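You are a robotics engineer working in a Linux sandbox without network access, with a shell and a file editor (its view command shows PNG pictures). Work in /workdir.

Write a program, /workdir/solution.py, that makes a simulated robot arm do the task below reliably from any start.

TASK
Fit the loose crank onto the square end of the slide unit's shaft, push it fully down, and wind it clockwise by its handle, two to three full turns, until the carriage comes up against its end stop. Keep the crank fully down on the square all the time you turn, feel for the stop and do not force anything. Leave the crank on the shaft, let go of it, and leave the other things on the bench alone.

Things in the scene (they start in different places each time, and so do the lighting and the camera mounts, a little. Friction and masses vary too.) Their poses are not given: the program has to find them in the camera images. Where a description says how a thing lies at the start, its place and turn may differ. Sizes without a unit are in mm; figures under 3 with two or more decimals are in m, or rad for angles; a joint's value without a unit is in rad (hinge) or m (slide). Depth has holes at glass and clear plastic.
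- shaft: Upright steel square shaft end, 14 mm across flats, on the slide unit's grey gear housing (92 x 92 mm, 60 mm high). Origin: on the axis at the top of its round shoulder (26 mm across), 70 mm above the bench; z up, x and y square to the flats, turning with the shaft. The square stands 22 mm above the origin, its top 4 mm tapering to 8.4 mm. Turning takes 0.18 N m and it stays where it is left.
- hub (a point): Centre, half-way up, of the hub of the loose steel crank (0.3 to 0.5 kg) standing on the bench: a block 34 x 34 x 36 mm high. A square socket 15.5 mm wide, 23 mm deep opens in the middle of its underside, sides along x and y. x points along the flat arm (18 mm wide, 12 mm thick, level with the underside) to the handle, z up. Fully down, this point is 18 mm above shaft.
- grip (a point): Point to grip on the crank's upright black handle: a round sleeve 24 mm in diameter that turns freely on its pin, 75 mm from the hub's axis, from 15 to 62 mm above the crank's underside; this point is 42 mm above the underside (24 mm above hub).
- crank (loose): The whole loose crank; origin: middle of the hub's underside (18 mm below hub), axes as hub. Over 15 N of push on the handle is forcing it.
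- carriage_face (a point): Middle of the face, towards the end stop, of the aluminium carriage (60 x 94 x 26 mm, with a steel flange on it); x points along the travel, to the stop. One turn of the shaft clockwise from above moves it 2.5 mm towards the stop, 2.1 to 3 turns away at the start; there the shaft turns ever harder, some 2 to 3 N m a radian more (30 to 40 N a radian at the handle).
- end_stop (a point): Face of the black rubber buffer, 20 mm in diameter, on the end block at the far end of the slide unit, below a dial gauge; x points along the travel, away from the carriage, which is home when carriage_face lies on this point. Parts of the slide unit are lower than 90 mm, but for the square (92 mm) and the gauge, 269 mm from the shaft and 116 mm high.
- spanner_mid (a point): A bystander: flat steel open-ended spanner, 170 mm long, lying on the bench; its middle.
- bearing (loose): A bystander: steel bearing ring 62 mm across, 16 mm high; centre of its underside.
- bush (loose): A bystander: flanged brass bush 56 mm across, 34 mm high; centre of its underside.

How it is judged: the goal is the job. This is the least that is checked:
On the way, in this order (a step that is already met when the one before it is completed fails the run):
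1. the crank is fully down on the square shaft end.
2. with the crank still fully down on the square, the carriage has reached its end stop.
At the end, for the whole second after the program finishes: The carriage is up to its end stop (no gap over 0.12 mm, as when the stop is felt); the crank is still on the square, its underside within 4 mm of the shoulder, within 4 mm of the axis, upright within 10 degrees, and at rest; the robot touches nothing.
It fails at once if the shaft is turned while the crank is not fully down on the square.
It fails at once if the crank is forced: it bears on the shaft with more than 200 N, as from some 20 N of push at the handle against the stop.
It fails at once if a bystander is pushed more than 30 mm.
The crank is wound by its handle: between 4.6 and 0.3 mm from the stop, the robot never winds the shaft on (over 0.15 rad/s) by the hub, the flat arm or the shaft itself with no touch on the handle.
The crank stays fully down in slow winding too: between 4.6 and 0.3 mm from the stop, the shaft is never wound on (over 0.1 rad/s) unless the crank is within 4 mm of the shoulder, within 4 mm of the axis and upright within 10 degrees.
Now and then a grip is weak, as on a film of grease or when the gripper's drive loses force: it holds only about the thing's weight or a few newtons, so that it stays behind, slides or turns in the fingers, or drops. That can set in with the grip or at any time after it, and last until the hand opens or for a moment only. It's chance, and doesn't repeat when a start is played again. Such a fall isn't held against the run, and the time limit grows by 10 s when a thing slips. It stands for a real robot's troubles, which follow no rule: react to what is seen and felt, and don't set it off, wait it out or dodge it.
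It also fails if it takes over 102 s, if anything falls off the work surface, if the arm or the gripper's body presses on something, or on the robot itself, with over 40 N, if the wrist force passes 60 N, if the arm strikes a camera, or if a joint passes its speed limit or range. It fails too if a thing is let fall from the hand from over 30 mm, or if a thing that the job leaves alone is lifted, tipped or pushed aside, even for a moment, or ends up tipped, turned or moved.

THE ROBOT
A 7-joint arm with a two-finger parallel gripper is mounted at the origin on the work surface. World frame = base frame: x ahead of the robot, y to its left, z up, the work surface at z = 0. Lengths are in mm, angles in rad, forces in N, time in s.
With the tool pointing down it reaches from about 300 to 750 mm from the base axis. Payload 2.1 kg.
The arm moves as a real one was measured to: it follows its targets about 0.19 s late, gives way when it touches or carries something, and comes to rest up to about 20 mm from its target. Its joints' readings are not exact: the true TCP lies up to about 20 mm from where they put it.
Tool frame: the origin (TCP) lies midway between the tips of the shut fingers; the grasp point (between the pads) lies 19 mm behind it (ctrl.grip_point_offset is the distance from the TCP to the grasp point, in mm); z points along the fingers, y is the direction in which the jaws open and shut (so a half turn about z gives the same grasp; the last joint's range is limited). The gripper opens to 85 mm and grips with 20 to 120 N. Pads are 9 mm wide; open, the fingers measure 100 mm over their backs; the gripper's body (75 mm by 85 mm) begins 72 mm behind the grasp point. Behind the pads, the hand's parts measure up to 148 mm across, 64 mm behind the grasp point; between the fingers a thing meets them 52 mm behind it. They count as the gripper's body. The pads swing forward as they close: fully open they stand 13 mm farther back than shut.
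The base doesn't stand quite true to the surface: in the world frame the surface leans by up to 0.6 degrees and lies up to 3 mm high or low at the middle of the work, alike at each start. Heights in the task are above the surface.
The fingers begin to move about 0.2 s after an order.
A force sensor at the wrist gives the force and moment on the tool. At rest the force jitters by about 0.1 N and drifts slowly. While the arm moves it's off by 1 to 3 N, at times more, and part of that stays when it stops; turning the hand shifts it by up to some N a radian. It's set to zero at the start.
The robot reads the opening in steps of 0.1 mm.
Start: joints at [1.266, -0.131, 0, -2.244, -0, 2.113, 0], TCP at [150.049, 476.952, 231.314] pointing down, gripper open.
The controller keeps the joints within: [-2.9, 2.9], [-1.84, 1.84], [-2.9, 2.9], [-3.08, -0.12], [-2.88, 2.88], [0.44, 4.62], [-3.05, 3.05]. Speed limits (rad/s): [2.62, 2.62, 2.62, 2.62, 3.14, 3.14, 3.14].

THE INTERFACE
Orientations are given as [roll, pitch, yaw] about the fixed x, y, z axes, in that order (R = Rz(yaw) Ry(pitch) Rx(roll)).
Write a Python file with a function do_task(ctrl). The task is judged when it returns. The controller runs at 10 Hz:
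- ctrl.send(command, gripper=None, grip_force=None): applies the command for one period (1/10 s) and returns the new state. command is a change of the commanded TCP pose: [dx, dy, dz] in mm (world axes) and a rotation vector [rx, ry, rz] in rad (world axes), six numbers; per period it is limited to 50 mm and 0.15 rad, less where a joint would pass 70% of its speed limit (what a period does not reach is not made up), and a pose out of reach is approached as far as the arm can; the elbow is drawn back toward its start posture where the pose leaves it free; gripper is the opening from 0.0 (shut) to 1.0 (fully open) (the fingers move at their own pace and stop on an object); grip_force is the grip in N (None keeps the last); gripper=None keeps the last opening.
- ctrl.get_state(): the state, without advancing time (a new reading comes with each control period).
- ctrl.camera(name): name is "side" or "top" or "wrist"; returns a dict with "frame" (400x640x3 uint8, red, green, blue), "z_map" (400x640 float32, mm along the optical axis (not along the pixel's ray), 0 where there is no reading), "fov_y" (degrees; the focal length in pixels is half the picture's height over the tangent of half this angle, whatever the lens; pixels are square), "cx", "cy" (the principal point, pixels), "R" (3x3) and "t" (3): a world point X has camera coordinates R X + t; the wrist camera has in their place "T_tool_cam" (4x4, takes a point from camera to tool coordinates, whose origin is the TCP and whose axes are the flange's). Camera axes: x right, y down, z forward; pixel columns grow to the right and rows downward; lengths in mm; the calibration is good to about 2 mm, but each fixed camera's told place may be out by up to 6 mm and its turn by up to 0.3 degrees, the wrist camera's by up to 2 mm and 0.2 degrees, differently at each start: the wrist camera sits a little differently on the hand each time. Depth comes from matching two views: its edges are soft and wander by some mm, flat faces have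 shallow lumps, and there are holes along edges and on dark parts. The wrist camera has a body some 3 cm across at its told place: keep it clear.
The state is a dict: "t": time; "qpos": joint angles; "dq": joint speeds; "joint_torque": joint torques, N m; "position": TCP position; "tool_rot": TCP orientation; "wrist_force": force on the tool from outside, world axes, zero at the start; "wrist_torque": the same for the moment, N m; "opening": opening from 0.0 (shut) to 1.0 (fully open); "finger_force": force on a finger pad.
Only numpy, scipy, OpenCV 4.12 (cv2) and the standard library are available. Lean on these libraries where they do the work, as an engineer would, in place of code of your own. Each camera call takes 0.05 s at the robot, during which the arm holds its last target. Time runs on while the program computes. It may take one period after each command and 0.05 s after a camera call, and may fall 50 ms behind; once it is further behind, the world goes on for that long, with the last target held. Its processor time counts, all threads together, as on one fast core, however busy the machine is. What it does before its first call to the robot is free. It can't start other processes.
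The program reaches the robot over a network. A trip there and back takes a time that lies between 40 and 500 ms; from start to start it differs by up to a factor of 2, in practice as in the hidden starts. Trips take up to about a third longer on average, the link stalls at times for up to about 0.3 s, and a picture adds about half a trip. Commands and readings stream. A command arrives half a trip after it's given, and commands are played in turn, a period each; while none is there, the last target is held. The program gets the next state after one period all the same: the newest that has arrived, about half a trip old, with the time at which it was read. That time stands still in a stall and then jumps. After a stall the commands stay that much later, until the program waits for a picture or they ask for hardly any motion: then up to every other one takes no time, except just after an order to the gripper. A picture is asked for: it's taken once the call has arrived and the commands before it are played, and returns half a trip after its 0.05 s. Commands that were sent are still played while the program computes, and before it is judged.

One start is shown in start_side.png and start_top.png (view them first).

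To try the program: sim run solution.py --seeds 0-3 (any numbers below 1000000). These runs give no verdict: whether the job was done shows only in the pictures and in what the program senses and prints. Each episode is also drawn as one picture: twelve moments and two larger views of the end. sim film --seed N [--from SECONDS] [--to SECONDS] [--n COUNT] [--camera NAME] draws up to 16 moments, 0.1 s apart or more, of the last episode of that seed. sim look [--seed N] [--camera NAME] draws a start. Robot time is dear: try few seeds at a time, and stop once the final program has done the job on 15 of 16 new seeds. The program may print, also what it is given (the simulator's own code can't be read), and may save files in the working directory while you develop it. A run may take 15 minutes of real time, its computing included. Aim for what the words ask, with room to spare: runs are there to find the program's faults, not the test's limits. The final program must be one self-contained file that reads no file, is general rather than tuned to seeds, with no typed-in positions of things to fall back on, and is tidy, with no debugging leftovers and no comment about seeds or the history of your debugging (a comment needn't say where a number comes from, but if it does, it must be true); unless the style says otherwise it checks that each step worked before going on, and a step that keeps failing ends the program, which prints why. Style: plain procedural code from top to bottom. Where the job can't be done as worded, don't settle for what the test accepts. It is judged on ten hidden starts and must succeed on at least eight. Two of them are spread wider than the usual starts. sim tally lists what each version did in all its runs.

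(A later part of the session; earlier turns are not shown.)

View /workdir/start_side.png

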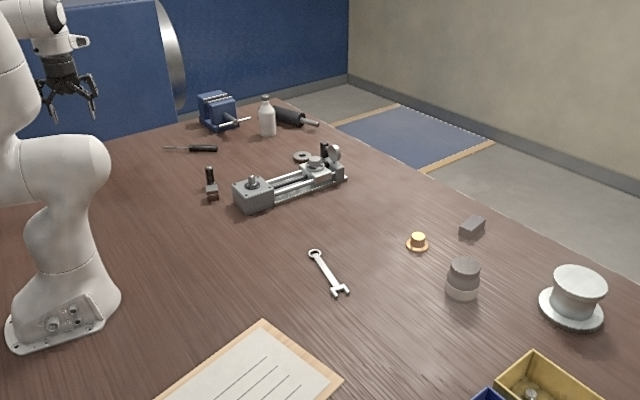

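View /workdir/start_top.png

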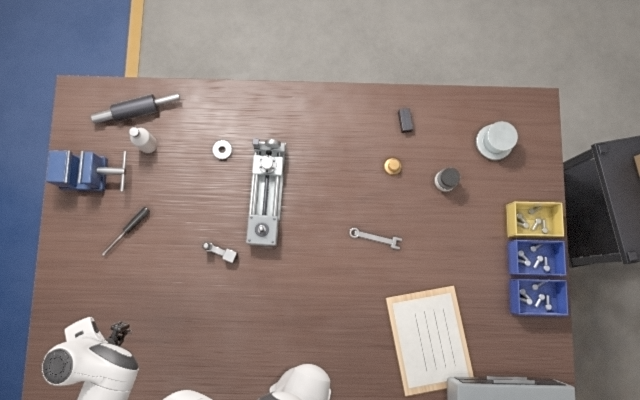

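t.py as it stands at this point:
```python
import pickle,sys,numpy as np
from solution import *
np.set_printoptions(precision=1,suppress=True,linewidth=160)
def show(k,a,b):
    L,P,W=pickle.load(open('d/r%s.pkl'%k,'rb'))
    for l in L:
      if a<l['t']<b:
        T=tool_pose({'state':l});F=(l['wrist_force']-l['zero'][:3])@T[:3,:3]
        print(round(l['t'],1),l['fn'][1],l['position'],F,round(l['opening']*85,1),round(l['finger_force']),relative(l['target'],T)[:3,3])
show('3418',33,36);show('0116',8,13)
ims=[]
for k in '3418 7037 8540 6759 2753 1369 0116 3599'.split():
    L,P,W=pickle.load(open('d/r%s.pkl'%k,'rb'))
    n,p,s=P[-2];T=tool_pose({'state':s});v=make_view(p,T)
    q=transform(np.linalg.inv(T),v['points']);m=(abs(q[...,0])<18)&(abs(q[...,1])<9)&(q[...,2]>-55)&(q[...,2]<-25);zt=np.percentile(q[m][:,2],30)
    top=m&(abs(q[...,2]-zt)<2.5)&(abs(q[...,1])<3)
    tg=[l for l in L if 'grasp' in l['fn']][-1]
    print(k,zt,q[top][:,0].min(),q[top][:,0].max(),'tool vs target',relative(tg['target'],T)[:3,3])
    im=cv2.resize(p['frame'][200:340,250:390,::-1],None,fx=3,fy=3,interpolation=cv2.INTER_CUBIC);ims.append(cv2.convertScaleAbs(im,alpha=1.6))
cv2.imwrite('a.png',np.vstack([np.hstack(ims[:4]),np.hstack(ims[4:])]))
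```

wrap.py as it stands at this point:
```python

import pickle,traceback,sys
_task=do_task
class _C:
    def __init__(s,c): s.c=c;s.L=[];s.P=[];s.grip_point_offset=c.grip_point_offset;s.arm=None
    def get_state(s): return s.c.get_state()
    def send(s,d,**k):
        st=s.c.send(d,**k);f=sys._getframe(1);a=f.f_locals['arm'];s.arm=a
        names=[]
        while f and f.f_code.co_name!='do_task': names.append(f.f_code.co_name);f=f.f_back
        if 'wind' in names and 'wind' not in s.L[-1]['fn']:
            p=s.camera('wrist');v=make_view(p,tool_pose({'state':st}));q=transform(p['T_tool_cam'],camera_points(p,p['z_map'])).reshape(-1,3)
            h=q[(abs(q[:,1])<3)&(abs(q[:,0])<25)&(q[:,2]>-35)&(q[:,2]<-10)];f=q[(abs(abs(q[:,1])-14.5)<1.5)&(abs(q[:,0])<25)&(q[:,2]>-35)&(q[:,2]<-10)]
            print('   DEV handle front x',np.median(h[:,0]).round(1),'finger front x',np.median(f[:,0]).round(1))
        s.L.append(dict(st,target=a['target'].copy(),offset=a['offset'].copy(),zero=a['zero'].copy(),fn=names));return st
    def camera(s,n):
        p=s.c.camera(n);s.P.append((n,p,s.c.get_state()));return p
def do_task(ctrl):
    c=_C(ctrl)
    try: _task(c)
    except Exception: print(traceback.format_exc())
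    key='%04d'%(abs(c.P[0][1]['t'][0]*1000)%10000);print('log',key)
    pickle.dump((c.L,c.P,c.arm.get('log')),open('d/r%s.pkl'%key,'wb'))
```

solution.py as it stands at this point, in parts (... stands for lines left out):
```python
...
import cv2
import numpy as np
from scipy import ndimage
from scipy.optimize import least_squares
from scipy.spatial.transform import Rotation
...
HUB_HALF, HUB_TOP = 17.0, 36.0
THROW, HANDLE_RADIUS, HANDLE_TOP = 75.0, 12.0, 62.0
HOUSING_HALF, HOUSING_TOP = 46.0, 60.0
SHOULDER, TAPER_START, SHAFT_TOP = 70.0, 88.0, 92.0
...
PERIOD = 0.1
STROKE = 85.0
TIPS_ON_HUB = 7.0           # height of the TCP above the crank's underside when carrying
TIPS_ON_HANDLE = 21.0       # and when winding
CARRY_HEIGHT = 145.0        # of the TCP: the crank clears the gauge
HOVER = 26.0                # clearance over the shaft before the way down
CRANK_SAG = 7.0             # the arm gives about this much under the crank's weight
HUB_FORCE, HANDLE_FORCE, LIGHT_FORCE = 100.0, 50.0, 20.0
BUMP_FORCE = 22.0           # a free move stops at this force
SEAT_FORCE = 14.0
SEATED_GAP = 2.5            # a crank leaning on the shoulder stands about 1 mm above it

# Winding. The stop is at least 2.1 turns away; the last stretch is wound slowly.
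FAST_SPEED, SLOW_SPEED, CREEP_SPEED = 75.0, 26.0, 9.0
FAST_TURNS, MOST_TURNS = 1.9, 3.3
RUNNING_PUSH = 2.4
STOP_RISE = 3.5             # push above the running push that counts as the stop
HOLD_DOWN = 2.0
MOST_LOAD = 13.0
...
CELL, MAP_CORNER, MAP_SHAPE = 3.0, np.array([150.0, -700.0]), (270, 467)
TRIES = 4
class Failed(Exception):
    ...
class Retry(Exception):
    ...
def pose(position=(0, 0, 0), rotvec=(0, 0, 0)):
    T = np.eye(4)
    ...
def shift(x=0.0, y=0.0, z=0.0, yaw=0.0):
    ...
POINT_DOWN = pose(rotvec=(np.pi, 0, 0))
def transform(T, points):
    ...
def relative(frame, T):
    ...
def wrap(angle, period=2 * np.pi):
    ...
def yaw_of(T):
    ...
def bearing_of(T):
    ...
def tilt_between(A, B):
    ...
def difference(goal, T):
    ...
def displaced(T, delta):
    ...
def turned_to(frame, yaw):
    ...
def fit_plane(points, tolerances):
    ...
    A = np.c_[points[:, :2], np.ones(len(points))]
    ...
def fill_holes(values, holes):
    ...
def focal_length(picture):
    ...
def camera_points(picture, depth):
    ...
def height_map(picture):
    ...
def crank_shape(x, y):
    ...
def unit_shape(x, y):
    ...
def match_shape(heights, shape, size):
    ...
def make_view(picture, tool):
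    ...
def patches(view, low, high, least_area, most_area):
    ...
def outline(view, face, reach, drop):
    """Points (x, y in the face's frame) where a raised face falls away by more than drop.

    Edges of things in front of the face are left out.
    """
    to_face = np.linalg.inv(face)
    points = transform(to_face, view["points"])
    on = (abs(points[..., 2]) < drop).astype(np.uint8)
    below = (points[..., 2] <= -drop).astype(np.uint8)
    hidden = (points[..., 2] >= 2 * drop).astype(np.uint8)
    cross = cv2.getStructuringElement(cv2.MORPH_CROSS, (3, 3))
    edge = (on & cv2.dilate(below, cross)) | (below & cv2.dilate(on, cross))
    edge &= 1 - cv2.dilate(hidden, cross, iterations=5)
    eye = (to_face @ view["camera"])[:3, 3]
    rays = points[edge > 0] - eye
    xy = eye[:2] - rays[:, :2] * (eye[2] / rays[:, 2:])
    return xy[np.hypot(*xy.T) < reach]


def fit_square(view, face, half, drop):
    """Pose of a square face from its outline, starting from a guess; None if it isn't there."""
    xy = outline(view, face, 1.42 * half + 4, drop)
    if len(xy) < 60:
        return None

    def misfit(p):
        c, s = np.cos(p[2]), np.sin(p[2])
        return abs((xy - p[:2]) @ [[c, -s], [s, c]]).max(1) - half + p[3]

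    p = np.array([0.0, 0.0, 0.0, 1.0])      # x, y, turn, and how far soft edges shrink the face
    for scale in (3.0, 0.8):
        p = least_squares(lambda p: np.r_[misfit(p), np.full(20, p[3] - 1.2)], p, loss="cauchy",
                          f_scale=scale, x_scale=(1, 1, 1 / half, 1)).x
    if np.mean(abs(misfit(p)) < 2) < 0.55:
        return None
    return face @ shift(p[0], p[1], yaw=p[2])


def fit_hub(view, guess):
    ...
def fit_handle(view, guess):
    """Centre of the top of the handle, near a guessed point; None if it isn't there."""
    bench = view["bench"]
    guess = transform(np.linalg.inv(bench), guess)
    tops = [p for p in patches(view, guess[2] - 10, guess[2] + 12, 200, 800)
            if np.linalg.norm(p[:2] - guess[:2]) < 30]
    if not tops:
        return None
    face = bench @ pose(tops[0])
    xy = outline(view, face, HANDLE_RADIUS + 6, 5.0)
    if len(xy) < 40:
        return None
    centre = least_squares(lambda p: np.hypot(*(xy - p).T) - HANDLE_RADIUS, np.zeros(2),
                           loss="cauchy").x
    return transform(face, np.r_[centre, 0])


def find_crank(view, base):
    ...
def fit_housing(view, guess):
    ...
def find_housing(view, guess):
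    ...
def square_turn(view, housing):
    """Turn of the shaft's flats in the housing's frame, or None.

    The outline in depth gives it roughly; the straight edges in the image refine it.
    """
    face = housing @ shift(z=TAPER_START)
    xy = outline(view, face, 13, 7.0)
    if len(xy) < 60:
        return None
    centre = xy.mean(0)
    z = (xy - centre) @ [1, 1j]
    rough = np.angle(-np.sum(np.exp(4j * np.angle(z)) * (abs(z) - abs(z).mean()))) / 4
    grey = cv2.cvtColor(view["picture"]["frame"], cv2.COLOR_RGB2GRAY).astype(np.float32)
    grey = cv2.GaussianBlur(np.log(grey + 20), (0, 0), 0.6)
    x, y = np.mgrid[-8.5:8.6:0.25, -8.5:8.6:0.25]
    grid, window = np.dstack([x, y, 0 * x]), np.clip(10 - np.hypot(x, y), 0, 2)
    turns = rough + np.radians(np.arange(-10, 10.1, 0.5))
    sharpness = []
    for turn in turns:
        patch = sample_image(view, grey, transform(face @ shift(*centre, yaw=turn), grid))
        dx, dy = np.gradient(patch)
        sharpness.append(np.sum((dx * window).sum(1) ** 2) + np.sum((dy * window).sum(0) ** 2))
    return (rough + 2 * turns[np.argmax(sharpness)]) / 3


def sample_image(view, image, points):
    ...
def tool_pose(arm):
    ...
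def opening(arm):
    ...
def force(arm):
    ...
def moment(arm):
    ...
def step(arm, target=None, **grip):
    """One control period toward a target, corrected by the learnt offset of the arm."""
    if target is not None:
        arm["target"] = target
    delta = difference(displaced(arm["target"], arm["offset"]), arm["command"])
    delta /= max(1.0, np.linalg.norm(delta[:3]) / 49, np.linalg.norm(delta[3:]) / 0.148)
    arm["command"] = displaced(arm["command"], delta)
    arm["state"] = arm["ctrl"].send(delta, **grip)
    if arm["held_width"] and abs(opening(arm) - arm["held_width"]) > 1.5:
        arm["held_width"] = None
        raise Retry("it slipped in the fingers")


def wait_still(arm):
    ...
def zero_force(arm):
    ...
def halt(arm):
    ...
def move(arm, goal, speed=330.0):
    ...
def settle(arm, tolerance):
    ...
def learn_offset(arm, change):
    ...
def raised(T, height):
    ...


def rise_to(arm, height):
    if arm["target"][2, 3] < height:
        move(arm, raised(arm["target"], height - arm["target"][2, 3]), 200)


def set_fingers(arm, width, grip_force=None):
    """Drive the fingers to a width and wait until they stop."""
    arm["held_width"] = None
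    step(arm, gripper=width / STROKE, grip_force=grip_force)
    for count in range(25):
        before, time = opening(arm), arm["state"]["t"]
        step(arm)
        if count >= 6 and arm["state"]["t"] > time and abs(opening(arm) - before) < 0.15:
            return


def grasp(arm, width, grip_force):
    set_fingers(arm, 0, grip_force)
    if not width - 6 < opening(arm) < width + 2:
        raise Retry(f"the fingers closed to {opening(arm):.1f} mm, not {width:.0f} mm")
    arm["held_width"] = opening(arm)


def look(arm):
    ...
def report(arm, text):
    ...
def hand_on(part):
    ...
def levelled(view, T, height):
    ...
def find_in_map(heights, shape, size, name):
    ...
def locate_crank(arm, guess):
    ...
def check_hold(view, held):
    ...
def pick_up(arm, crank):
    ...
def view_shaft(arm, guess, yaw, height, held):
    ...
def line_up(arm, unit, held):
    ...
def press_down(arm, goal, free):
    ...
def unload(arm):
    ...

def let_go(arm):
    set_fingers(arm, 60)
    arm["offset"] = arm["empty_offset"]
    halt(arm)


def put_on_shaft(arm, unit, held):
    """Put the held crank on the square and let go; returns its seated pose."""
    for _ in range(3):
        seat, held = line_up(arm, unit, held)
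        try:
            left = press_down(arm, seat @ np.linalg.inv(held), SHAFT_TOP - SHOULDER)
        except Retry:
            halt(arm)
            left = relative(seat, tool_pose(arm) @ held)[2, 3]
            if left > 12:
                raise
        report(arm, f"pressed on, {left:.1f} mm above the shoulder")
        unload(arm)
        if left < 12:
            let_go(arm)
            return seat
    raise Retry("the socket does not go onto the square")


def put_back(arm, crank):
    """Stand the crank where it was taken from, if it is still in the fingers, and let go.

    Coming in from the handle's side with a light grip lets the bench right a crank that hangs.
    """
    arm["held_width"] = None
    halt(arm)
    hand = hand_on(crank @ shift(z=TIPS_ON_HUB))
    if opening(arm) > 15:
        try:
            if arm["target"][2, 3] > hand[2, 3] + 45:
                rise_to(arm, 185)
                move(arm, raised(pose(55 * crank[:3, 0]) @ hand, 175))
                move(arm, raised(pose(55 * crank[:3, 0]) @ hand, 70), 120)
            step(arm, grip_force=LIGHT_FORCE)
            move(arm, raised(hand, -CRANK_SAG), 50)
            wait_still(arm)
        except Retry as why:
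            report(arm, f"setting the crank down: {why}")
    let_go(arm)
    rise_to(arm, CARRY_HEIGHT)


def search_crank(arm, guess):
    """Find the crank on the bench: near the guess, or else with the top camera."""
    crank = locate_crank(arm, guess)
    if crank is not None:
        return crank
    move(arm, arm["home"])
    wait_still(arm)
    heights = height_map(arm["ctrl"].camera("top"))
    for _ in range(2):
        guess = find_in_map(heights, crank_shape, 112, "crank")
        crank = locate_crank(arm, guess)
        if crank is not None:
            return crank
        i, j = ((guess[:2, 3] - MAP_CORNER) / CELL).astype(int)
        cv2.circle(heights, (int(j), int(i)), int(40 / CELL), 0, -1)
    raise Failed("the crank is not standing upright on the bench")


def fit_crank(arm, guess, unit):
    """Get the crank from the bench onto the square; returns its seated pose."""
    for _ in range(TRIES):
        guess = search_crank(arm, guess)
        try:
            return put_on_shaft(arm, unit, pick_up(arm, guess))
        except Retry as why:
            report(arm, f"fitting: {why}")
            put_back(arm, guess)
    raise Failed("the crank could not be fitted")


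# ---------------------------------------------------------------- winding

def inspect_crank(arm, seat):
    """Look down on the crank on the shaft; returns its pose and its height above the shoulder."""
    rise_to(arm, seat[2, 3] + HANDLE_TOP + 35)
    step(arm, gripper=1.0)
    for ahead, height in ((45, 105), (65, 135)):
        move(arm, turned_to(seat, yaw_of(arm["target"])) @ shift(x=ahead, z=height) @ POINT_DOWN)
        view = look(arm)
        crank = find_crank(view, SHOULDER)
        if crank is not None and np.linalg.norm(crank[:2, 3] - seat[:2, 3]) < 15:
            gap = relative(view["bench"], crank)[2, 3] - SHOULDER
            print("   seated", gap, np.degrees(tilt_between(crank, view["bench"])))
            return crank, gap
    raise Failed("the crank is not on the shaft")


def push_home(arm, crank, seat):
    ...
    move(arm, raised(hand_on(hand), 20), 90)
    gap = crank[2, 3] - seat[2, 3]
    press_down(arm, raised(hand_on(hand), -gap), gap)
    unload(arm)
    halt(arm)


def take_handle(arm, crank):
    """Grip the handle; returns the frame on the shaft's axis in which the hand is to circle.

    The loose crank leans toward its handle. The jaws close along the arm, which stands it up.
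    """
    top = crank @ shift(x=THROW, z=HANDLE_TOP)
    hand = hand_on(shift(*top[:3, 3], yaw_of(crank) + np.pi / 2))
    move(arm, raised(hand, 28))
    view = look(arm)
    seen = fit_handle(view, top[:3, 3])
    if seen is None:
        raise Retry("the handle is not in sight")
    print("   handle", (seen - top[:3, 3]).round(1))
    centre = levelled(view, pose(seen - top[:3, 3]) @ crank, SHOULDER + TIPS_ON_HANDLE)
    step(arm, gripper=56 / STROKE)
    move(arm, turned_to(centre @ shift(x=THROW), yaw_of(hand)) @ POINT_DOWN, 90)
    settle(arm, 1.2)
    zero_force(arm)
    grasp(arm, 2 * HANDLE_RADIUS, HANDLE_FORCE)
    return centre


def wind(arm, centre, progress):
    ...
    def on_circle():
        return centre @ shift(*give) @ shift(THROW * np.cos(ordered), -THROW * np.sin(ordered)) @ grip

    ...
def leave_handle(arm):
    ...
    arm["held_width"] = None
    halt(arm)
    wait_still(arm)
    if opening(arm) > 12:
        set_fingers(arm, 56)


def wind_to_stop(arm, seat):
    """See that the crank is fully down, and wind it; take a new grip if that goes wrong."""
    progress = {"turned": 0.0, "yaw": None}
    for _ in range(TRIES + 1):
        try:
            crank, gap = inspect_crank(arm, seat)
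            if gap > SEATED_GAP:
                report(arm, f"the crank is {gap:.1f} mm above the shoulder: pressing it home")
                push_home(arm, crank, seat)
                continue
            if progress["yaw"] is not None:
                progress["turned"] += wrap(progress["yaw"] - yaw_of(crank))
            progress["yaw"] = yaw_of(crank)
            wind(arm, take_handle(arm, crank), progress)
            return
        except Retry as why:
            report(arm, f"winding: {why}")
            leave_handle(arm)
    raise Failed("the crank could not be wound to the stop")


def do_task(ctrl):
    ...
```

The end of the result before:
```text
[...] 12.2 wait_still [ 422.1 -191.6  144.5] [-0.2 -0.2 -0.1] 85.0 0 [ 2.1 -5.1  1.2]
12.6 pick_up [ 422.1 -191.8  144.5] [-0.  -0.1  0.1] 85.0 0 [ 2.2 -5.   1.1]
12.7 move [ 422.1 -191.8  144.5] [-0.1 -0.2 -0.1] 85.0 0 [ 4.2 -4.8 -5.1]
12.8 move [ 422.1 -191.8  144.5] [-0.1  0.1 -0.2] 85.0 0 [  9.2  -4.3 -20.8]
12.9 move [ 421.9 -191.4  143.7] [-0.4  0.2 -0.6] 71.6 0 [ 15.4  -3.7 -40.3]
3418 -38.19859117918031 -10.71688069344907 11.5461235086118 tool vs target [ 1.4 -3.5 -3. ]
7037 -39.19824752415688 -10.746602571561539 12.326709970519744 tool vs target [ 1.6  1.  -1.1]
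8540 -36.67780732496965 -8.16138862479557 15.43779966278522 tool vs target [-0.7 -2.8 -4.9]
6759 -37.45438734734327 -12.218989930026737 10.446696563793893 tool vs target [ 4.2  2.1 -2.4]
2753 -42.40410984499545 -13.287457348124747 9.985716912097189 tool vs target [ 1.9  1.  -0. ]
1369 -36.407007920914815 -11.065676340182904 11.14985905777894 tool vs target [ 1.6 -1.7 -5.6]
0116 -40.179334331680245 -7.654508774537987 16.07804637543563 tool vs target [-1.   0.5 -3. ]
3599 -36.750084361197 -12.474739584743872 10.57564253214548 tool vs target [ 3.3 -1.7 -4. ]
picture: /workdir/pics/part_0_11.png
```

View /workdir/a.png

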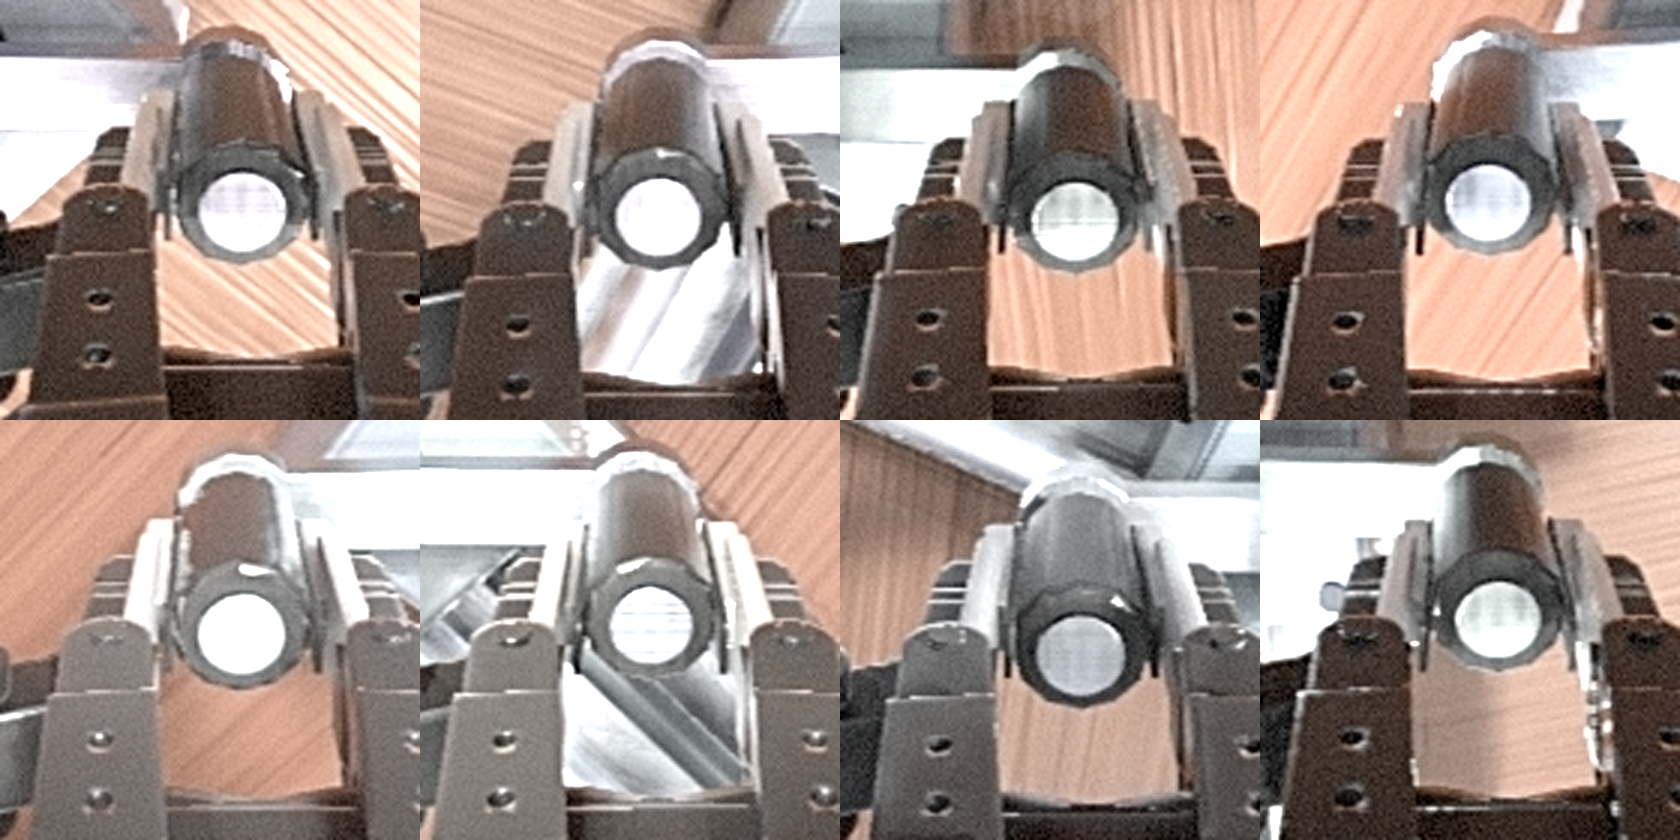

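```bash
cd /workdir; cat > t.py <<'E'
import pickle,sys,numpy as np,solution
from solution import *
np.set_printoptions(precision=1,suppress=True,linewidth=160)
old=solution.outline
def new(view, face, reach, drop):
    points = transform(np.linalg.inv(face), view["points"])
    on = (abs(points[..., 2]) < drop).astype(np.uint8)
    below = (points[..., 2] <= -drop).astype(np.uint8)
    hidden = (points[..., 2] >= 2 * drop).astype(np.uint8)
    cross = cv2.getStructuringElement(cv2.MORPH_CROSS, (3, 3))
    edge = on & cv2.dilate(below, cross) & (1 - cv2.dilate(hidden, cross, iterations=5))
    xy = points[edge > 0][:, :2]
    return xy[np.hypot(*xy.T) < reach]
def blob(v,T,r,dark):
    x,y=np.mgrid[-r:r+.1:.25,-r:r+.1:.25];im=sample_image(v,v['picture']['frame'][...,1].astype('f'),transform(T,np.dstack([x,y,0*x])));m=np.hypot(x,y)<r
    w=(im<(np.percentile(im[m],15)+np.percentile(im[m],85))/2)==dark;w&=m;return np.array([x[w].mean(),y[w].mean()])
for k in '3418 7037 8540 6759 2753 1369 0116 3599'.split():
    L,P,W=pickle.load(open('d/r%s.pkl'%k,'rb'));out=[]
    for n,p,s in P[-3:-1]:
        T=tool_pose({'state':s});v=make_view(p,T)
        g=transform(v['bench'],np.array([0,0,130.]))
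        for f in(old,new):
            solution.outline=f;h=fit_handle(v,g)
            out.append(None if h is None else blob(v,pose(h-T[:3,3])@T,10.5,False))
    print(k,'handle',out)
for f in ('d/e1_155.pkl','d/e1_272.pkl'):
    L,P,c,ca,u,ua=pickle.load(open(f,'rb'))
    for tag,p,s in P[3:]:
        v=make_view(p,tool_pose({'state':s}));out=[]
        for f in(old,new):
            solution.outline=f;h=find_housing(v,shift(*u,yaw=ua))
            out.append((np.mean([blob(v,h@shift(36*a,36*b,61.5),6.5,True) for a in(1,-1) for b in (1,-1)],0),round(np.degrees(square_turn(v,h)),1)))
        print(tag,out)
E
python3 t.py
```

```text
3418 handle [array([ 1.8, -1.1]), array([ 0.6, -0.8]), array([2.8, 0.1]), array([1.2, 0.2])]
7037 handle [array([1.9, 0.6]), array([0.8, 0.8]), array([2.4, 0.2]), array([0.9, 0.1])]
8540 handle [array([ 2.1, -0.4]), array([ 0.4, -0.5]), array([2.8, 0. ]), array([1.4, 0.1])]
6759 handle [array([1.9, 1.2]), array([0.8, 1.3]), array([3. , 0.4]), array([1.8, 0.6])]
2753 handle [array([1.6, 0.4]), array([0.6, 0.3]), array([2.1, 0. ]), array([0.9, 0.2])]
1369 handle [array([ 1.7, -0. ]), array([ 0.5, -0.4]), array([2.2, 0.3]), array([0.8, 0.2])]
0116 handle [array([ 1.9, -0.1]), array([0.6, 0.8]), array([2.3, 0. ]), array([ 1. , -0.1])]
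3599 handle [array([ 2. , -0.2]), array([ 0.7, -0.4]), array([ 2.7, -0. ]), array([1.1, 0.1])]
s160 [(array([ 1.2, -1.1]), np.float64(-35.6)), (array([ 0.8, -0.8]), np.float64(-35.1))]
s110 [(array([ 1.4, -1.1]), np.float64(-35.7)), (array([ 0.8, -0.8]), np.float64(-36.7))]
s110b [(array([ 0.9, -1. ]), np.float64(-36.5)), (array([ 0.7, -0.9]), np.float64(-36.1))]
s110c [(array([ 0.3, -0.8]), np.float64(-36.6)), (array([ 0.3, -0.7]), np.float64(-36.5))]
AttributeError: 'NoneType' object has no attribute 'degrees'

The above exception was the direct cause of the following exception:

Traceback (most recent call last):
  File "/workdir/t.py", line 32, in <module>
    out.append((np.mean([blob(v,h@shift(36*a,36*b,61.5),6.5,True) for a in(1,-1) for b in (1,-1)],0),round(np.degrees(square_turn(v,h)),1)))
                                                                                                           ~~~~~~~~~~^^^^^^^^^^^^^^^^^^
TypeError: loop of ufunc does not support argument 0 of type NoneType which has no callable degrees method
```

```bash
cd /workdir; python3 - <<'E'
s=open('solution.py').read()
a=s.index("    to_face = np.linalg.inv(face)");b=s.index("    return xy[np.hypot(*xy.T) < reach]")
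s=s[:a]+'''    points = transform(np.linalg.inv(face), view["points"])
    cross = ndimage.generate_binary_structure(2, 1).astype(np.uint8)
    near_drop = cv2.dilate((points[..., 2] <= -drop).astype(np.uint8), cross) > 0
    hidden = cv2.dilate((points[..., 2] >= 2 * drop).astype(np.uint8), cross, iterations=5) > 0
    xy = points[(abs(points[..., 2]) < drop) & near_drop & ~hidden][:, :2]
'''+s[b:]
s=s.replace("ndimage.generate_binary_structure(2, 1).astype(np.uint8)","cv2.getStructuringElement(cv2.MORPH_CROSS, (3, 3))")
s=s.replace("len(xy) < 60","len(xy) < 35").replace("len(xy) < 40","len(xy) < 30").replace("np.full(20, p[3] - 1.2)","np.full(10, p[3] - 1.3)")
s=s.replace('''    centre = least_squares(lambda p: np.hypot(*(xy - p).T) - HANDLE_RADIUS, np.zeros(2),
                           loss="cauchy").x
    return transform(face, np.r_[centre, 0])''','''    x, y, _ = least_squares(lambda p: np.hypot(*(xy - p[:2]).T) - p[2], [0, 0, HANDLE_RADIUS],
                            loss="cauchy").x
    return transform(face, np.array([x, y, 0]))''').replace("guess[:2]) < 30]","guess[:2]) < 15]")
a=s.index("    move(arm, raised(hand, 28))");b=s.index("    return centre\n")
s=s[:a]+'''    move(arm, raised(hand, 28))
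    for width, tolerance in ((56, 2.5), (31, 1.3)):
        view = look(arm)
        seen = fit_handle(view, top[:3, 3])
        if seen is None:
            raise Retry("the handle is not in sight")
        print("   handle", (seen - top[:3, 3]).round(1))
        centre = levelled(view, pose(seen - top[:3, 3]) @ crank, SHOULDER + TIPS_ON_HANDLE)
        step(arm, gripper=56 / STROKE)
        move(arm, turned_to(centre @ shift(x=THROW), yaw_of(hand)) @ POINT_DOWN, 90)
    settle(arm, 1.3)
    zero_force(arm)
    grasp(arm, 2 * HANDLE_RADIUS, HANDLE_FORCE)
'''+s[b:]
s=s.replace('''    for width, tolerance in ((56, 2.5), (31, 1.3)):
        view''','''    step(arm, gripper=56 / STROKE)
    for _ in range(2):                      # aim from above, then with the fingers beside it
        view''').replace('''TIPS_ON_HANDLE)
        step(arm, gripper=56 / STROKE)
''','''TIPS_ON_HANDLE)
''')
s=s.replace('''    set_fingers(arm, 0, grip_force)
''','''    """Close gently on a thing of known width, and from then on watch the grip."""
    for gap in np.arange(min(opening(arm), width + 14), width - 4, -4):
        step(arm, gripper=gap / STROKE, grip_force=grip_force)
    set_fingers(arm, 0)
''').replace('''def set_fingers(arm, width, grip_force=None):''','def set_fingers(arm, width):').replace("step(arm, gripper=width / STROKE, grip_force=grip_force)","step(arm, gripper=width / STROKE)")
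s=s.replace('''    arm["held_width"] = opening(arm)''','''    arm["grip"] = opening(arm), grip_force''')
s=s.replace('''    if arm["held_width"] and abs(opening(arm) - arm["held_width"]) > 1.5:
        arm["held_width"] = None
        raise Retry("it slipped in the fingers")''','''    if arm["grip"]:
        width, grip_force = arm["grip"]
        if abs(opening(arm) - width) > 1.5 or arm["state"]["finger_force"] < grip_force / 2:
            arm["grip"] = None
            raise Retry("the grip is giving way")''').replace("held_width","grip")
s=s.replace('''    arm["grip"] = None
    halt(arm)
    hand = hand_on''','''    arm["grip"] = None
    wait_still(arm)
    hand = hand_on''')
open('solution.py','w').write(s)
s=open('wrap.py').read()
a=s.index("        if 'wind' in names and");b=s.index("        s.L.append(")
s=s[:a]+s[b:]
open('wrap.py','w').write(s)
# fault-injecting variant: loosen the fingers at a chosen moment
s=s.replace("        st=s.c.send(d,**k);","""        if s.L and s.arm['grip'] and not hasattr(s,'t0'):
            s.t0=s.L[-1]['t'];s.mode=MODES[int(abs(s.P[0][1]['t'][0]*1000))%len(MODES)];print('MODE',s.mode)
        if hasattr(s,'t0') and not hasattr(s,'done') and s.L[-1]['t']>s.t0+s.mode[0]:
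            s.done=1;k['gripper']=s.mode[1]/85
        st=s.c.send(d,**k);""")
s="MODES=[(3.0,33.9),(4.0,34),(5.5,33.9),(8,33.9),(4.5,33.8)]\n"+s.replace("    c=_C(ctrl)\n","""    c=_C(ctrl)
    global pick_up
    pu=pick_up;n=[0]
    def pick_up(*a):
        n[0]+=1
        if n[0]>1: raise Failed('DEV: found again')
        return pu(*a)
""")
open('wrapf.py','w').write(s)
E
cat solution.py wrapf.py > devf.py; sim run devf.py --seeds 13-18 | grep -v -e 'map ' -e peaks
```

```text
seed 13: ran (38.37 s, 1.88 s of it while the program computed)
  printed:
    MODE (4.0, 34)
       hold [-3.6 -2.3  7.1] [ 0.  -0.1  1.6]
       hold [-4.  -2.2  7.1] [ 0.  -0.3 -0.5]
       shaft [566.5 -55.4   7.7] [-7.6 25.3]
     12.3 s  fitting: the grip is giving way
     37.0 s  giving up: the crank is not standing upright on the bench
    log 6231
seed 14: ran (39.64 s, 2.02 s of it while the program computed)
  printed:
    MODE (8, 33.9)
       hold [-3.5 -1.9  8.5] [0.1 0.1 0.6]
       hold [-3.6 -1.6  8.5] [-0.2  0.  -0.2]
       shaft [492.   53.8   5.9] [ 13. -37.]
       hold [-3.3 -2.1  8.5] [-0.   0.2 -0.1]
       shaft [491.5  53.8   6. ] [ 13. -38.]
       hold [-3.7 -1.6  8.5] [-0.4  0.  -0.4]
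       closer [-1.   1.6  0.9]
     19.1 s  fitting: the grip is giving way
     37.9 s  giving up: the top camera does not show the crank
    log 4468
seed 15: ran (42.32 s, 1.93 s of it while the program computed)
  printed:
    MODE (4.5, 33.8)
       hold [-3.5  0.8  7.5] [ 0.  -0.2  0.1]
       hold [-3.4  1.1  7.5] [-0.  -0.1 -0.1]
       shaft [550.9   9.8   8. ] [-14.9  11.6]
     17.0 s  fitting: the grip is giving way
     40.9 s  giving up: the crank is not standing upright on the bench
    log 7634
seed 16: ran (29.02 s, 1.68 s of it while the program computed)
  printed:
    MODE (3.0, 33.9)
       hold [-1.4 -0.9  7.3] [ 0.  -0.1  1.8]
     10.5 s  fitting: the grip is giving way
     27.2 s  giving up: the top camera does not show the crank
    log 7125
seed 17: ran (38.14 s, 2.08 s of it while the program computed)
  printed:
    MODE (8, 33.9)
       hold [-0.3 -1.3  5.6] [ 0.2 -0.2 -0.7]
       hold [-2.1 -0.9  7.8] [-0.4 -3.4 -0.5]
       shaft [490.5 -88.4   7.1] [-4.1 -6.3]
       hold [-2.2 -1.1  7.8] [-0.1 -3.6 -0.2]
       shaft [490.9 -88.6   7.2] [-4.1 -6.1]
       hold [-1.9 -0.8  7.8] [-0.4 -3.5  1.1]
       closer [-1.4 -0.1  0.1]
     18.2 s  fitting: the grip is giving way
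     36.3 s  giving up: the top camera does not show the crank
    log 4263
seed 18: ran (40.08 s, 2.01 s of it while the program computed)
  printed:
    MODE (8, 33.9)
       hold [ 1.  -1.6  4.9] [ 0.2 -0.   0.2]
       hold [ 1.1 -1.7  4.9] [-0.2  0.1 -0.1]
       shaft [472.1 -91.8   7.2] [-14.1  -6.9]
       hold [ 1.1 -1.5  4.9] [-0.2  0.2  0.2]
       shaft [471.8 -91.6   7.3] [-14.   -7.3]
       hold [ 1.2 -1.3  4.9] [-0.2  0.   0.5]
       closer [1.3 1.  0.2]
     19.5 s  fitting: the grip is giving way
     38.2 s  giving up: the top camera does not show the crank
    log 4073
seed 13 drawn, picture: /workdir/pics/film_32_13.png
seed 14 drawn, picture: /workdir/pics/film_32_14.png
seed 15 drawn, picture: /workdir/pics/film_32_15.png
seed 16 drawn, picture: /workdir/pics/film_32_16.png
seed 17 drawn, picture: /workdir/pics/film_32_17.png
seed 18 drawn, picture: /workdir/pics/film_32_18.png
6 run
```

```bash
cd /workdir; cat > t.py <<'E'
import pickle,sys,numpy as np
from solution import *
rows=[]
for k in '6231 4468 7634 7125 4263 4073'.split():
    L,P,W=pickle.load(open('d/r%s.pkl'%k,'rb'))
    tops=[p for n,p,s in P if n=='top']
    rows.append(cv2.resize(tops[1]['frame'][100:320,150:470,::-1],None,fx=2,fy=2,interpolation=cv2.INTER_CUBIC))
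    print(k,[(round(l['t'],1),round(l['opening']*85,1),round(l['finger_force'])) for a,l in zip(L,L[1:]) if abs(a['finger_force']-l['finger_force'])>3])
cv2.imwrite('a.png',np.vstack([np.hstack(rows[:3]),np.hstack(rows[3:])]))
E
python3 t.py; sim film --seed 14 --from 17.5 --to 21 --n 12 --camera wrist
```

View /workdir/a.png

```text
6231 [(7.0, 32.7, 33), (7.1, 30.5, 99), (12.3, 34.0, 0)]
4468 [(10.0, 33.7, 5), (10.1, 30.4, 101), (19.0, 33.9, 0)]
7634 [(11.6, 32.7, 33), (11.7, 30.4, 100), (17.0, 32.0, 54), (17.1, 33.8, 1)]
7125 [(6.6, 32.2, 46), (6.7, 30.5, 99), (10.4, 31.1, 79), (10.5, 33.9, 0)]
4263 [(9.2, 32.9, 29), (9.3, 30.6, 99), (18.1, 33.9, 0)]
4073 [(10.5, 32.9, 28), (10.6, 30.6, 99), (19.5, 33.8, 4)]
picture: /workdir/pics/part_1_14.png
```

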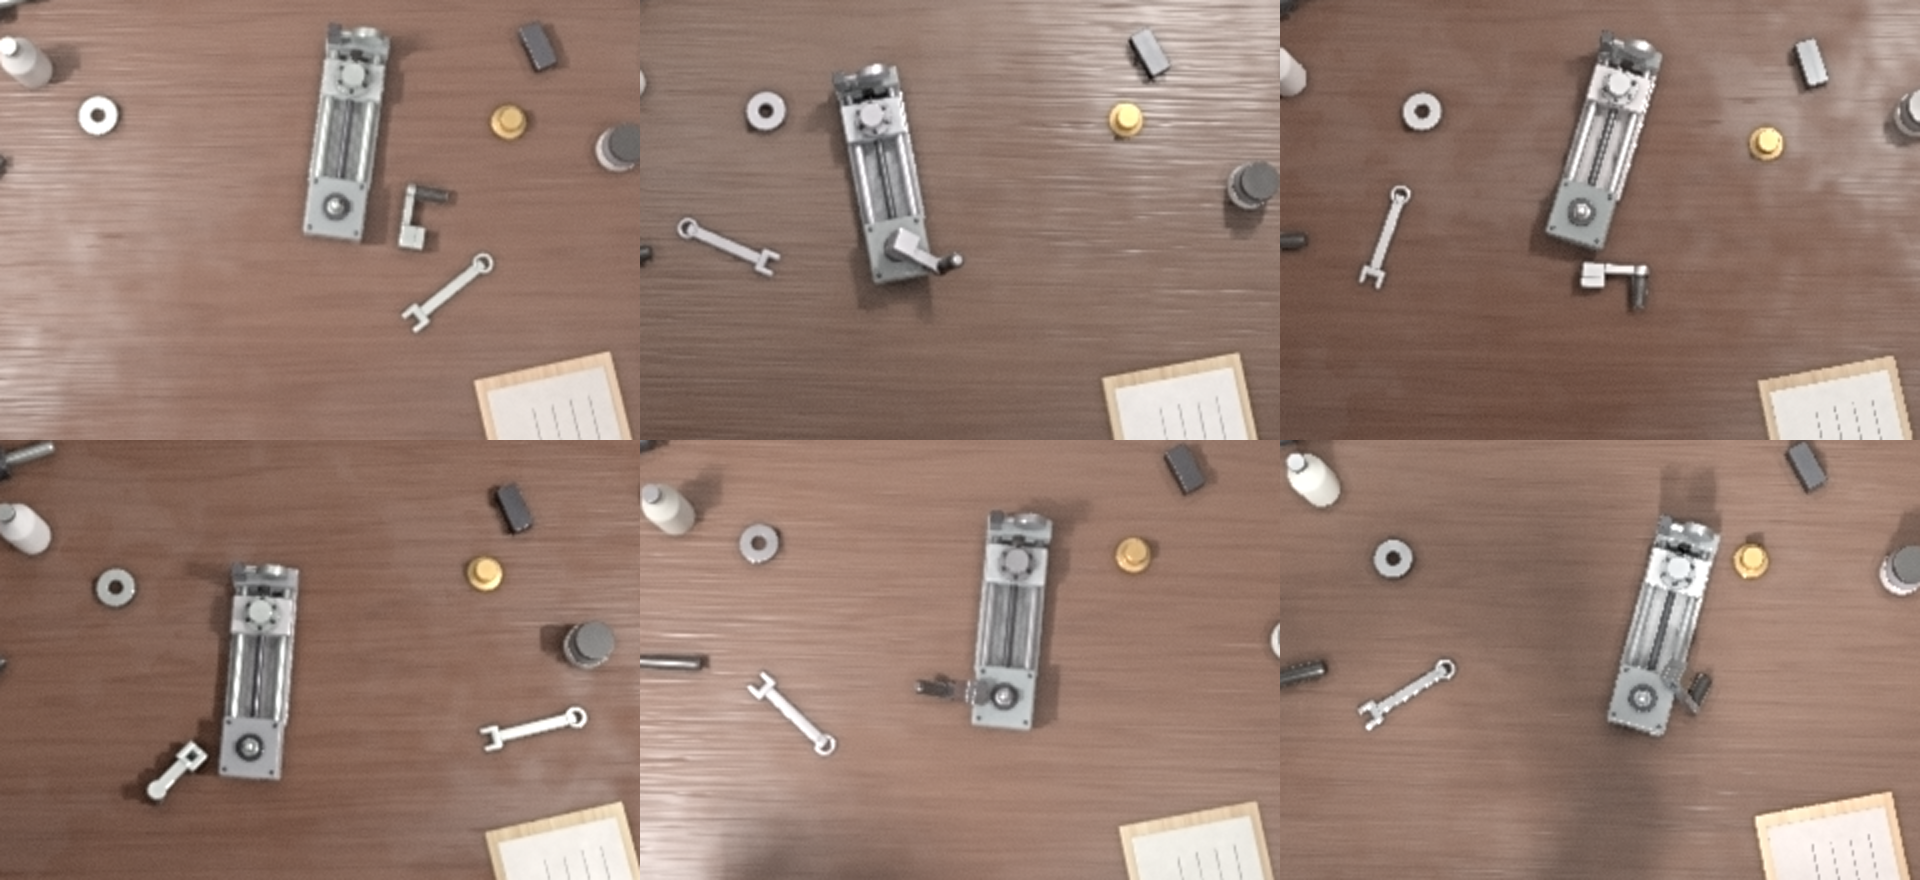

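```bash
cd /workdir; python3 - <<'E'
s=open('solution.py').read()
def cut(s,a,b):
    i=s.index(a);j=s.index(b,i);return s[:i]+s[j:],s[i:j]
s,_=cut(s,"def inspect_crank","def take_handle")
s,_=cut(s,"def put_on_shaft","def put_back")
s=s.replace("def put_back(",'''def put_on_shaft(arm, unit, held):
    """Put the held crank on the square and let go; returns the pose it should now have."""
    for _ in range(3):
        seat, held = line_up(arm, unit, held)
        try:
            left = press_down(arm, seat @ np.linalg.inv(held), SHAFT_TOP - SHOULDER)
        except Retry as why:
            report(arm, f"pressing on: {why}")
            wait_still(arm)
            left = relative(seat, tool_pose(arm) @ held)[2, 3]
            if opening(arm) > 15 and left > ENGAGED:
                raise
            let_go(arm)
            return seat
        report(arm, f"pressed on, {left:.1f} mm above the shoulder")
        unload(arm)
        if left < ENGAGED:
            let_go(arm)
            return seat
    raise Retry("the socket does not go onto the square")


def inspect_crank(arm, seat):
    """Look down on the crank on the shaft; returns its pose and its height above the shoulder."""
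    rise_to(arm, seat[2, 3] + HANDLE_TOP + 35)
    step(arm, gripper=1.0)
    for ahead, height in ((45, 110), (65, 140)):
        move(arm, turned_to(seat, yaw_of(arm["target"])) @ shift(x=ahead, z=height) @ POINT_DOWN)
        view = look(arm)
        crank = find_crank(view, SHOULDER)
        if (crank is not None and np.linalg.norm(crank[:2, 3] - seat[:2, 3]) < 15
                and tilt_between(crank, view["bench"]) < np.radians(12)):
            gap = relative(view["bench"], crank)[2, 3] - SHOULDER
            print("   seated", gap, np.degrees(tilt_between(crank, view["bench"])))
            return crank, gap
    raise Retry("the crank is not upright on the shaft")


def see_seated(arm, seat):
    """Make sure that the crank is fully down, pressing on its hub if not; returns its pose."""
    crank, gap = inspect_crank(arm, seat)
    for _ in range(2):
        if gap < SEATED_GAP:
            break
        report(arm, f"the crank is {gap:.1f} mm above the shoulder: pressing it home")
        top = transform(crank, np.array([0, 0, HUB_TOP]))
        hand = hand_on(turned_to(pose(top - seat[:3, 3]) @ seat, yaw_of(crank)))
        step(arm, gripper=0.0, grip_force=LIGHT_FORCE)
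        move(arm, raised(hand, 65))
        move(arm, raised(hand, 18), 90)
        press_down(arm, raised(hand, -gap), gap)
        unload(arm)
        crank, gap = inspect_crank(arm, seat)
    if gap >= SEATED_GAP:
        raise Failed("the crank does not go fully down")
    return crank


def put_back(''')
s,_=cut(s,"def fit_crank","# ---------------------------------------------------------------- winding")
s=s.replace("# ---------------------------------------------------------------- winding",'''def fit_crank(arm, guess, unit):
    """Get the crank from the bench fully down on the square; returns its ideal and seen poses."""
    for _ in range(TRIES):
        guess = search_crank(arm, guess)
        try:
            seat = put_on_shaft(arm, unit, pick_up(arm, guess))
            return seat, see_seated(arm, seat)
        except Retry as why:
            report(arm, f"fitting: {why}")
            put_back(arm, guess)
    raise Failed("the crank could not be fitted")


# ---------------------------------------------------------------- winding''')
s=s.replace("    if opening(arm) > 15:\n        try:","    if 15 < opening(arm) < 55:\n        try:")
s=s[:s.index("def wind_to_stop")]+'''def wind_to_stop(arm, seat, crank):
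    """Wind by the handle; if that goes wrong, check the crank and take a new grip."""
    progress = {"turned": 0.0, "yaw": yaw_of(crank)}
    for _ in range(TRIES):
        try:
            wind(arm, take_handle(arm, crank), progress)
            return
        except Retry as why:
            report(arm, f"winding: {why}")
        leave_handle(arm)
        crank = see_seated(arm, seat)
        progress["turned"] += wrap(progress["yaw"] - yaw_of(crank))
        progress["yaw"] = yaw_of(crank)
    raise Failed("the crank could not be wound to the stop")


def do_task(ctrl):
    arm = {"ctrl": ctrl, "state": ctrl.get_state(), "grip": None,
           "zero": np.zeros(6), "offset": np.zeros(6), "empty_offset": np.zeros(6)}
    arm["home"] = arm["target"] = arm["command"] = tool_pose(arm)
    try:
        heights = height_map(ctrl.camera("top"))
        crank = find_in_map(heights, crank_shape, 112, "crank")
        unit = find_in_map(heights, unit_shape, 270, "slide unit")
        seat, crank = fit_crank(arm, crank, unit)
        wind_to_stop(arm, seat, crank)
        see_seated(arm, seat)
        report(arm, "done: the carriage is at its stop and the crank is fully down")
    except (Failed, Retry) as why:
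        report(arm, f"giving up: {why}")
'''
s=s.replace("SEATED_GAP = 2.5 ","ENGAGED = 12.0              # this near the shoulder, the crank stays on the square if let go\nSEATED_GAP = 2.5 ")
open('solution.py','w').write(s)
s=open('wrap.py').read()
s=s.replace("        st=s.c.send(d,**k);","""        if s.L:
            m=s.__dict__.setdefault('m',MODES[int(abs(s.P[0][1]['t'][0]*1000))%10000]);l=s.L[-1];c=s.__dict__.setdefault('cnt',{})
            def n(key,cond):
                if cond or key in c: c[key]=c.get(key,0)+1
                return c.get(key,0)
            if 'turn' in m:
                i=n('a','view_shaft' in l['fn'])
                if i==3:k['gripper']=33.55/85
                if i==5:k['gripper']=0
            if 'early' in m:
                if n('b','press_down' in l['fn'] and l['position'][2]<97)==1:k['gripper']=50/85
            if 'lose' in m:
                i=n('c','wind' in l['fn'])
                if i==m[1]:k['gripper']=40/85
                if i==m[1]+4:k['gripper']=0
        st=s.c.send(d,**k);""")
open('wrapf.py','w').write("MODES={6231:('turn',),4468:('early',),7634:('lose',70),7125:('lose',180,'turn')}\n"+s)
E
cat solution.py wrapf.py > devf.py; sim run devf.py --seeds 13-16 | grep -v -e 'map '
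```

```text
seed 13: ran (84.47 s, 1.02 s of it while the program computed)
  peaks (forces smoothed over 0.04 s; joint_speed as a share of its limit): {'wrist_N': 11.21, 'joint_speed': 0.41}
  printed:
       hold [-4.2 -2.2  7.1] [ 0.3 -0.2  0.1]
     10.1 s  fitting: the grip is giving way
       hold [-3.  -1.7  7.1] [ 0.  -0.1  1.5]
       hold [-3.1 -2.   7.2] [ 0.1  0.  -0.9]
       shaft [566.5 -55.2   7.7] [-7.6 24.7]
       hold [-3.1 -2.1  7.1] [ 0.5 -0.  -0.1]
       shaft [566.8 -55.9   7.6] [-7.7 27.6]
       hold [-3.  -1.9  7.2] [ 0.1  0.2 -0.4]
       closer [1.2 1.4 0.7]
       steer [-0.1  1.2  0. ] 0
     35.0 s  pressed on, -0.3 mm above the shoulder
       seated 0.2129319942814618 1.3223586482631726
       handle [-4.2  0.7 -0.3]
       handle [-4.5  2.2 -0.5]
     78.4 s  stop felt after 2.89 turns, at 8.0 N
       drift -0.17529913358464258
       seated 0.05702459165948426 0.7496273148452098
     83.0 s  done: the carriage is at its stop and the crank is fully down
    log 6231
seed 14: ran (71.35 s, 1.21 s of it while the program computed)
  peaks (forces smoothed over 0.04 s; joint_speed as a share of its limit): {'wrist_N': 11.24, 'joint_speed': 0.35}
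  printed:
       hold [-3.9 -2.   8.4] [0.3 0.1 0.4]
       hold [-3.9 -1.6  8.4] [-0.3  0.   0.1]
       shaft [491.9  53.8   5.9] [13.  50.9]
       hold [-3.6 -1.9  8.4] [-0.2  0.2  0.2]
       shaft [491.6  53.8   6. ] [ 12.9 -38.7]
       hold [-3.9 -1.6  8.4] [-0.5  0.   0.4]
       closer [-1.   1.7  1. ]
     22.1 s  pressing on: the grip is giving way
       seated 1.3540480369224213 6.360279358031738
       handle [ 0.8 -0.8  0.6]
       handle [0.5 0.3 0.5]
     65.4 s  stop felt after 2.95 turns, at 7.5 N
       drift -0.12809770146401675
       seated 0.1965761548006526 0.4085161812661634
     69.9 s  done: the carriage is at its stop and the crank is fully down
    log 4468
seed 15: ran (76.06 s, 1.09 s of it while the program computed)
  peaks (forces smoothed over 0.04 s; joint_speed as a share of its limit): {'wrist_N': 10.95, 'joint_speed': 0.41}
  printed:
       hold [-3.7  0.9  7.7] [ 0.  -0.3 -0. ]
       hold [-3.7  1.2  7.7] [-0.1  0.   0. ]
       shaft [550.9   9.8   8. ] [-14.8  10.6]
       hold [-3.6  0.8  7.7] [ 0.   0.1 -0.2]
       shaft [550.5  10.    8.1] [-15.   10.4]
       hold [-3.6  1.   7.8] [-0.1  0.1 -0.5]
       closer [1.2 1.8 0.6]
       steer [-0.1  0.9 -0.2] 21
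     26.4 s  pressed on, -0.4 mm above the shoulder
       seated 0.10329115829529201 1.0503890386524628
       handle [-1.  -1.2  0.3]
       handle [-2.   0.6  0.1]
     45.5 s  winding: the grip is giving way
       seated 0.515436198436845 2.594626260554208
       handle [-1.9 -0.3 -0.9]
       handle [-2.8  1.6 -0.8]
     70.2 s  stop felt after 2.34 turns, at 6.9 N
       drift 0.0780384640535479
       seated 0.06802370801666768 0.5436629527976481
     74.6 s  done: the carriage is at its stop and the crank is fully down
    log 7634
seed 16: ran (88.86 s, 1.11 s of it while the program computed)
  peaks (forces smoothed over 0.04 s; joint_speed as a share of its limit): {'wrist_N': 12.22, 'joint_speed': 0.44}
  printed:
       hold [-1.5 -1.1  7.3] [ 0.  -0.1  1.4]
      9.8 s  fitting: the grip is giving way
       hold [ 1.9 -0.9  7.9] [-0.3  0.3  1. ]
       hold [ 1.7 -1.1  7.8] [ 0.3  0.1 -0.2]
       shaft [435.   96.4   7.5] [ -5.1 -22.4]
       hold [ 1.6 -1.   7.8] [ 0.3 -0.2 -0.1]
       shaft [434.8  95.7   7.1] [ -4.6 -15.1]
       hold [ 1.7 -1.2  7.8] [ 0.4 -0.3 -0.3]
       closer [-1.3  0.5  0.9]
       steer [-0.7 -0.9  0.6] 15
     34.9 s  pressed on, -0.3 mm above the shoulder
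       seated -0.0646242490004596 0.4747350836711528
       handle [-0.9 -1.8  0.4]
       handle [-1.9 -0.5  0.1]
     64.7 s  winding: the grip is giving way
       seated 0.08736836156384697 1.618379276902831
       handle [-2.   3.7  2.6]
       handle [-3.3  5.   2.6]
     83.2 s  stop felt after 2.51 turns, at 7.3 N
       drift 0.041181300527655985
       seated -0.052765950924040794 0.47276896710169974
     87.4 s  done: the carriage is at its stop and the crank is fully down
    log 7125
seed 13 drawn, picture: /workdir/pics/film_36_13.png
seed 14 drawn, picture: /workdir/pics/film_36_14.png
seed 15 drawn, picture: /workdir/pics/film_36_15.png
seed 16 drawn, picture: /workdir/pics/film_36_16.png
4 run
```

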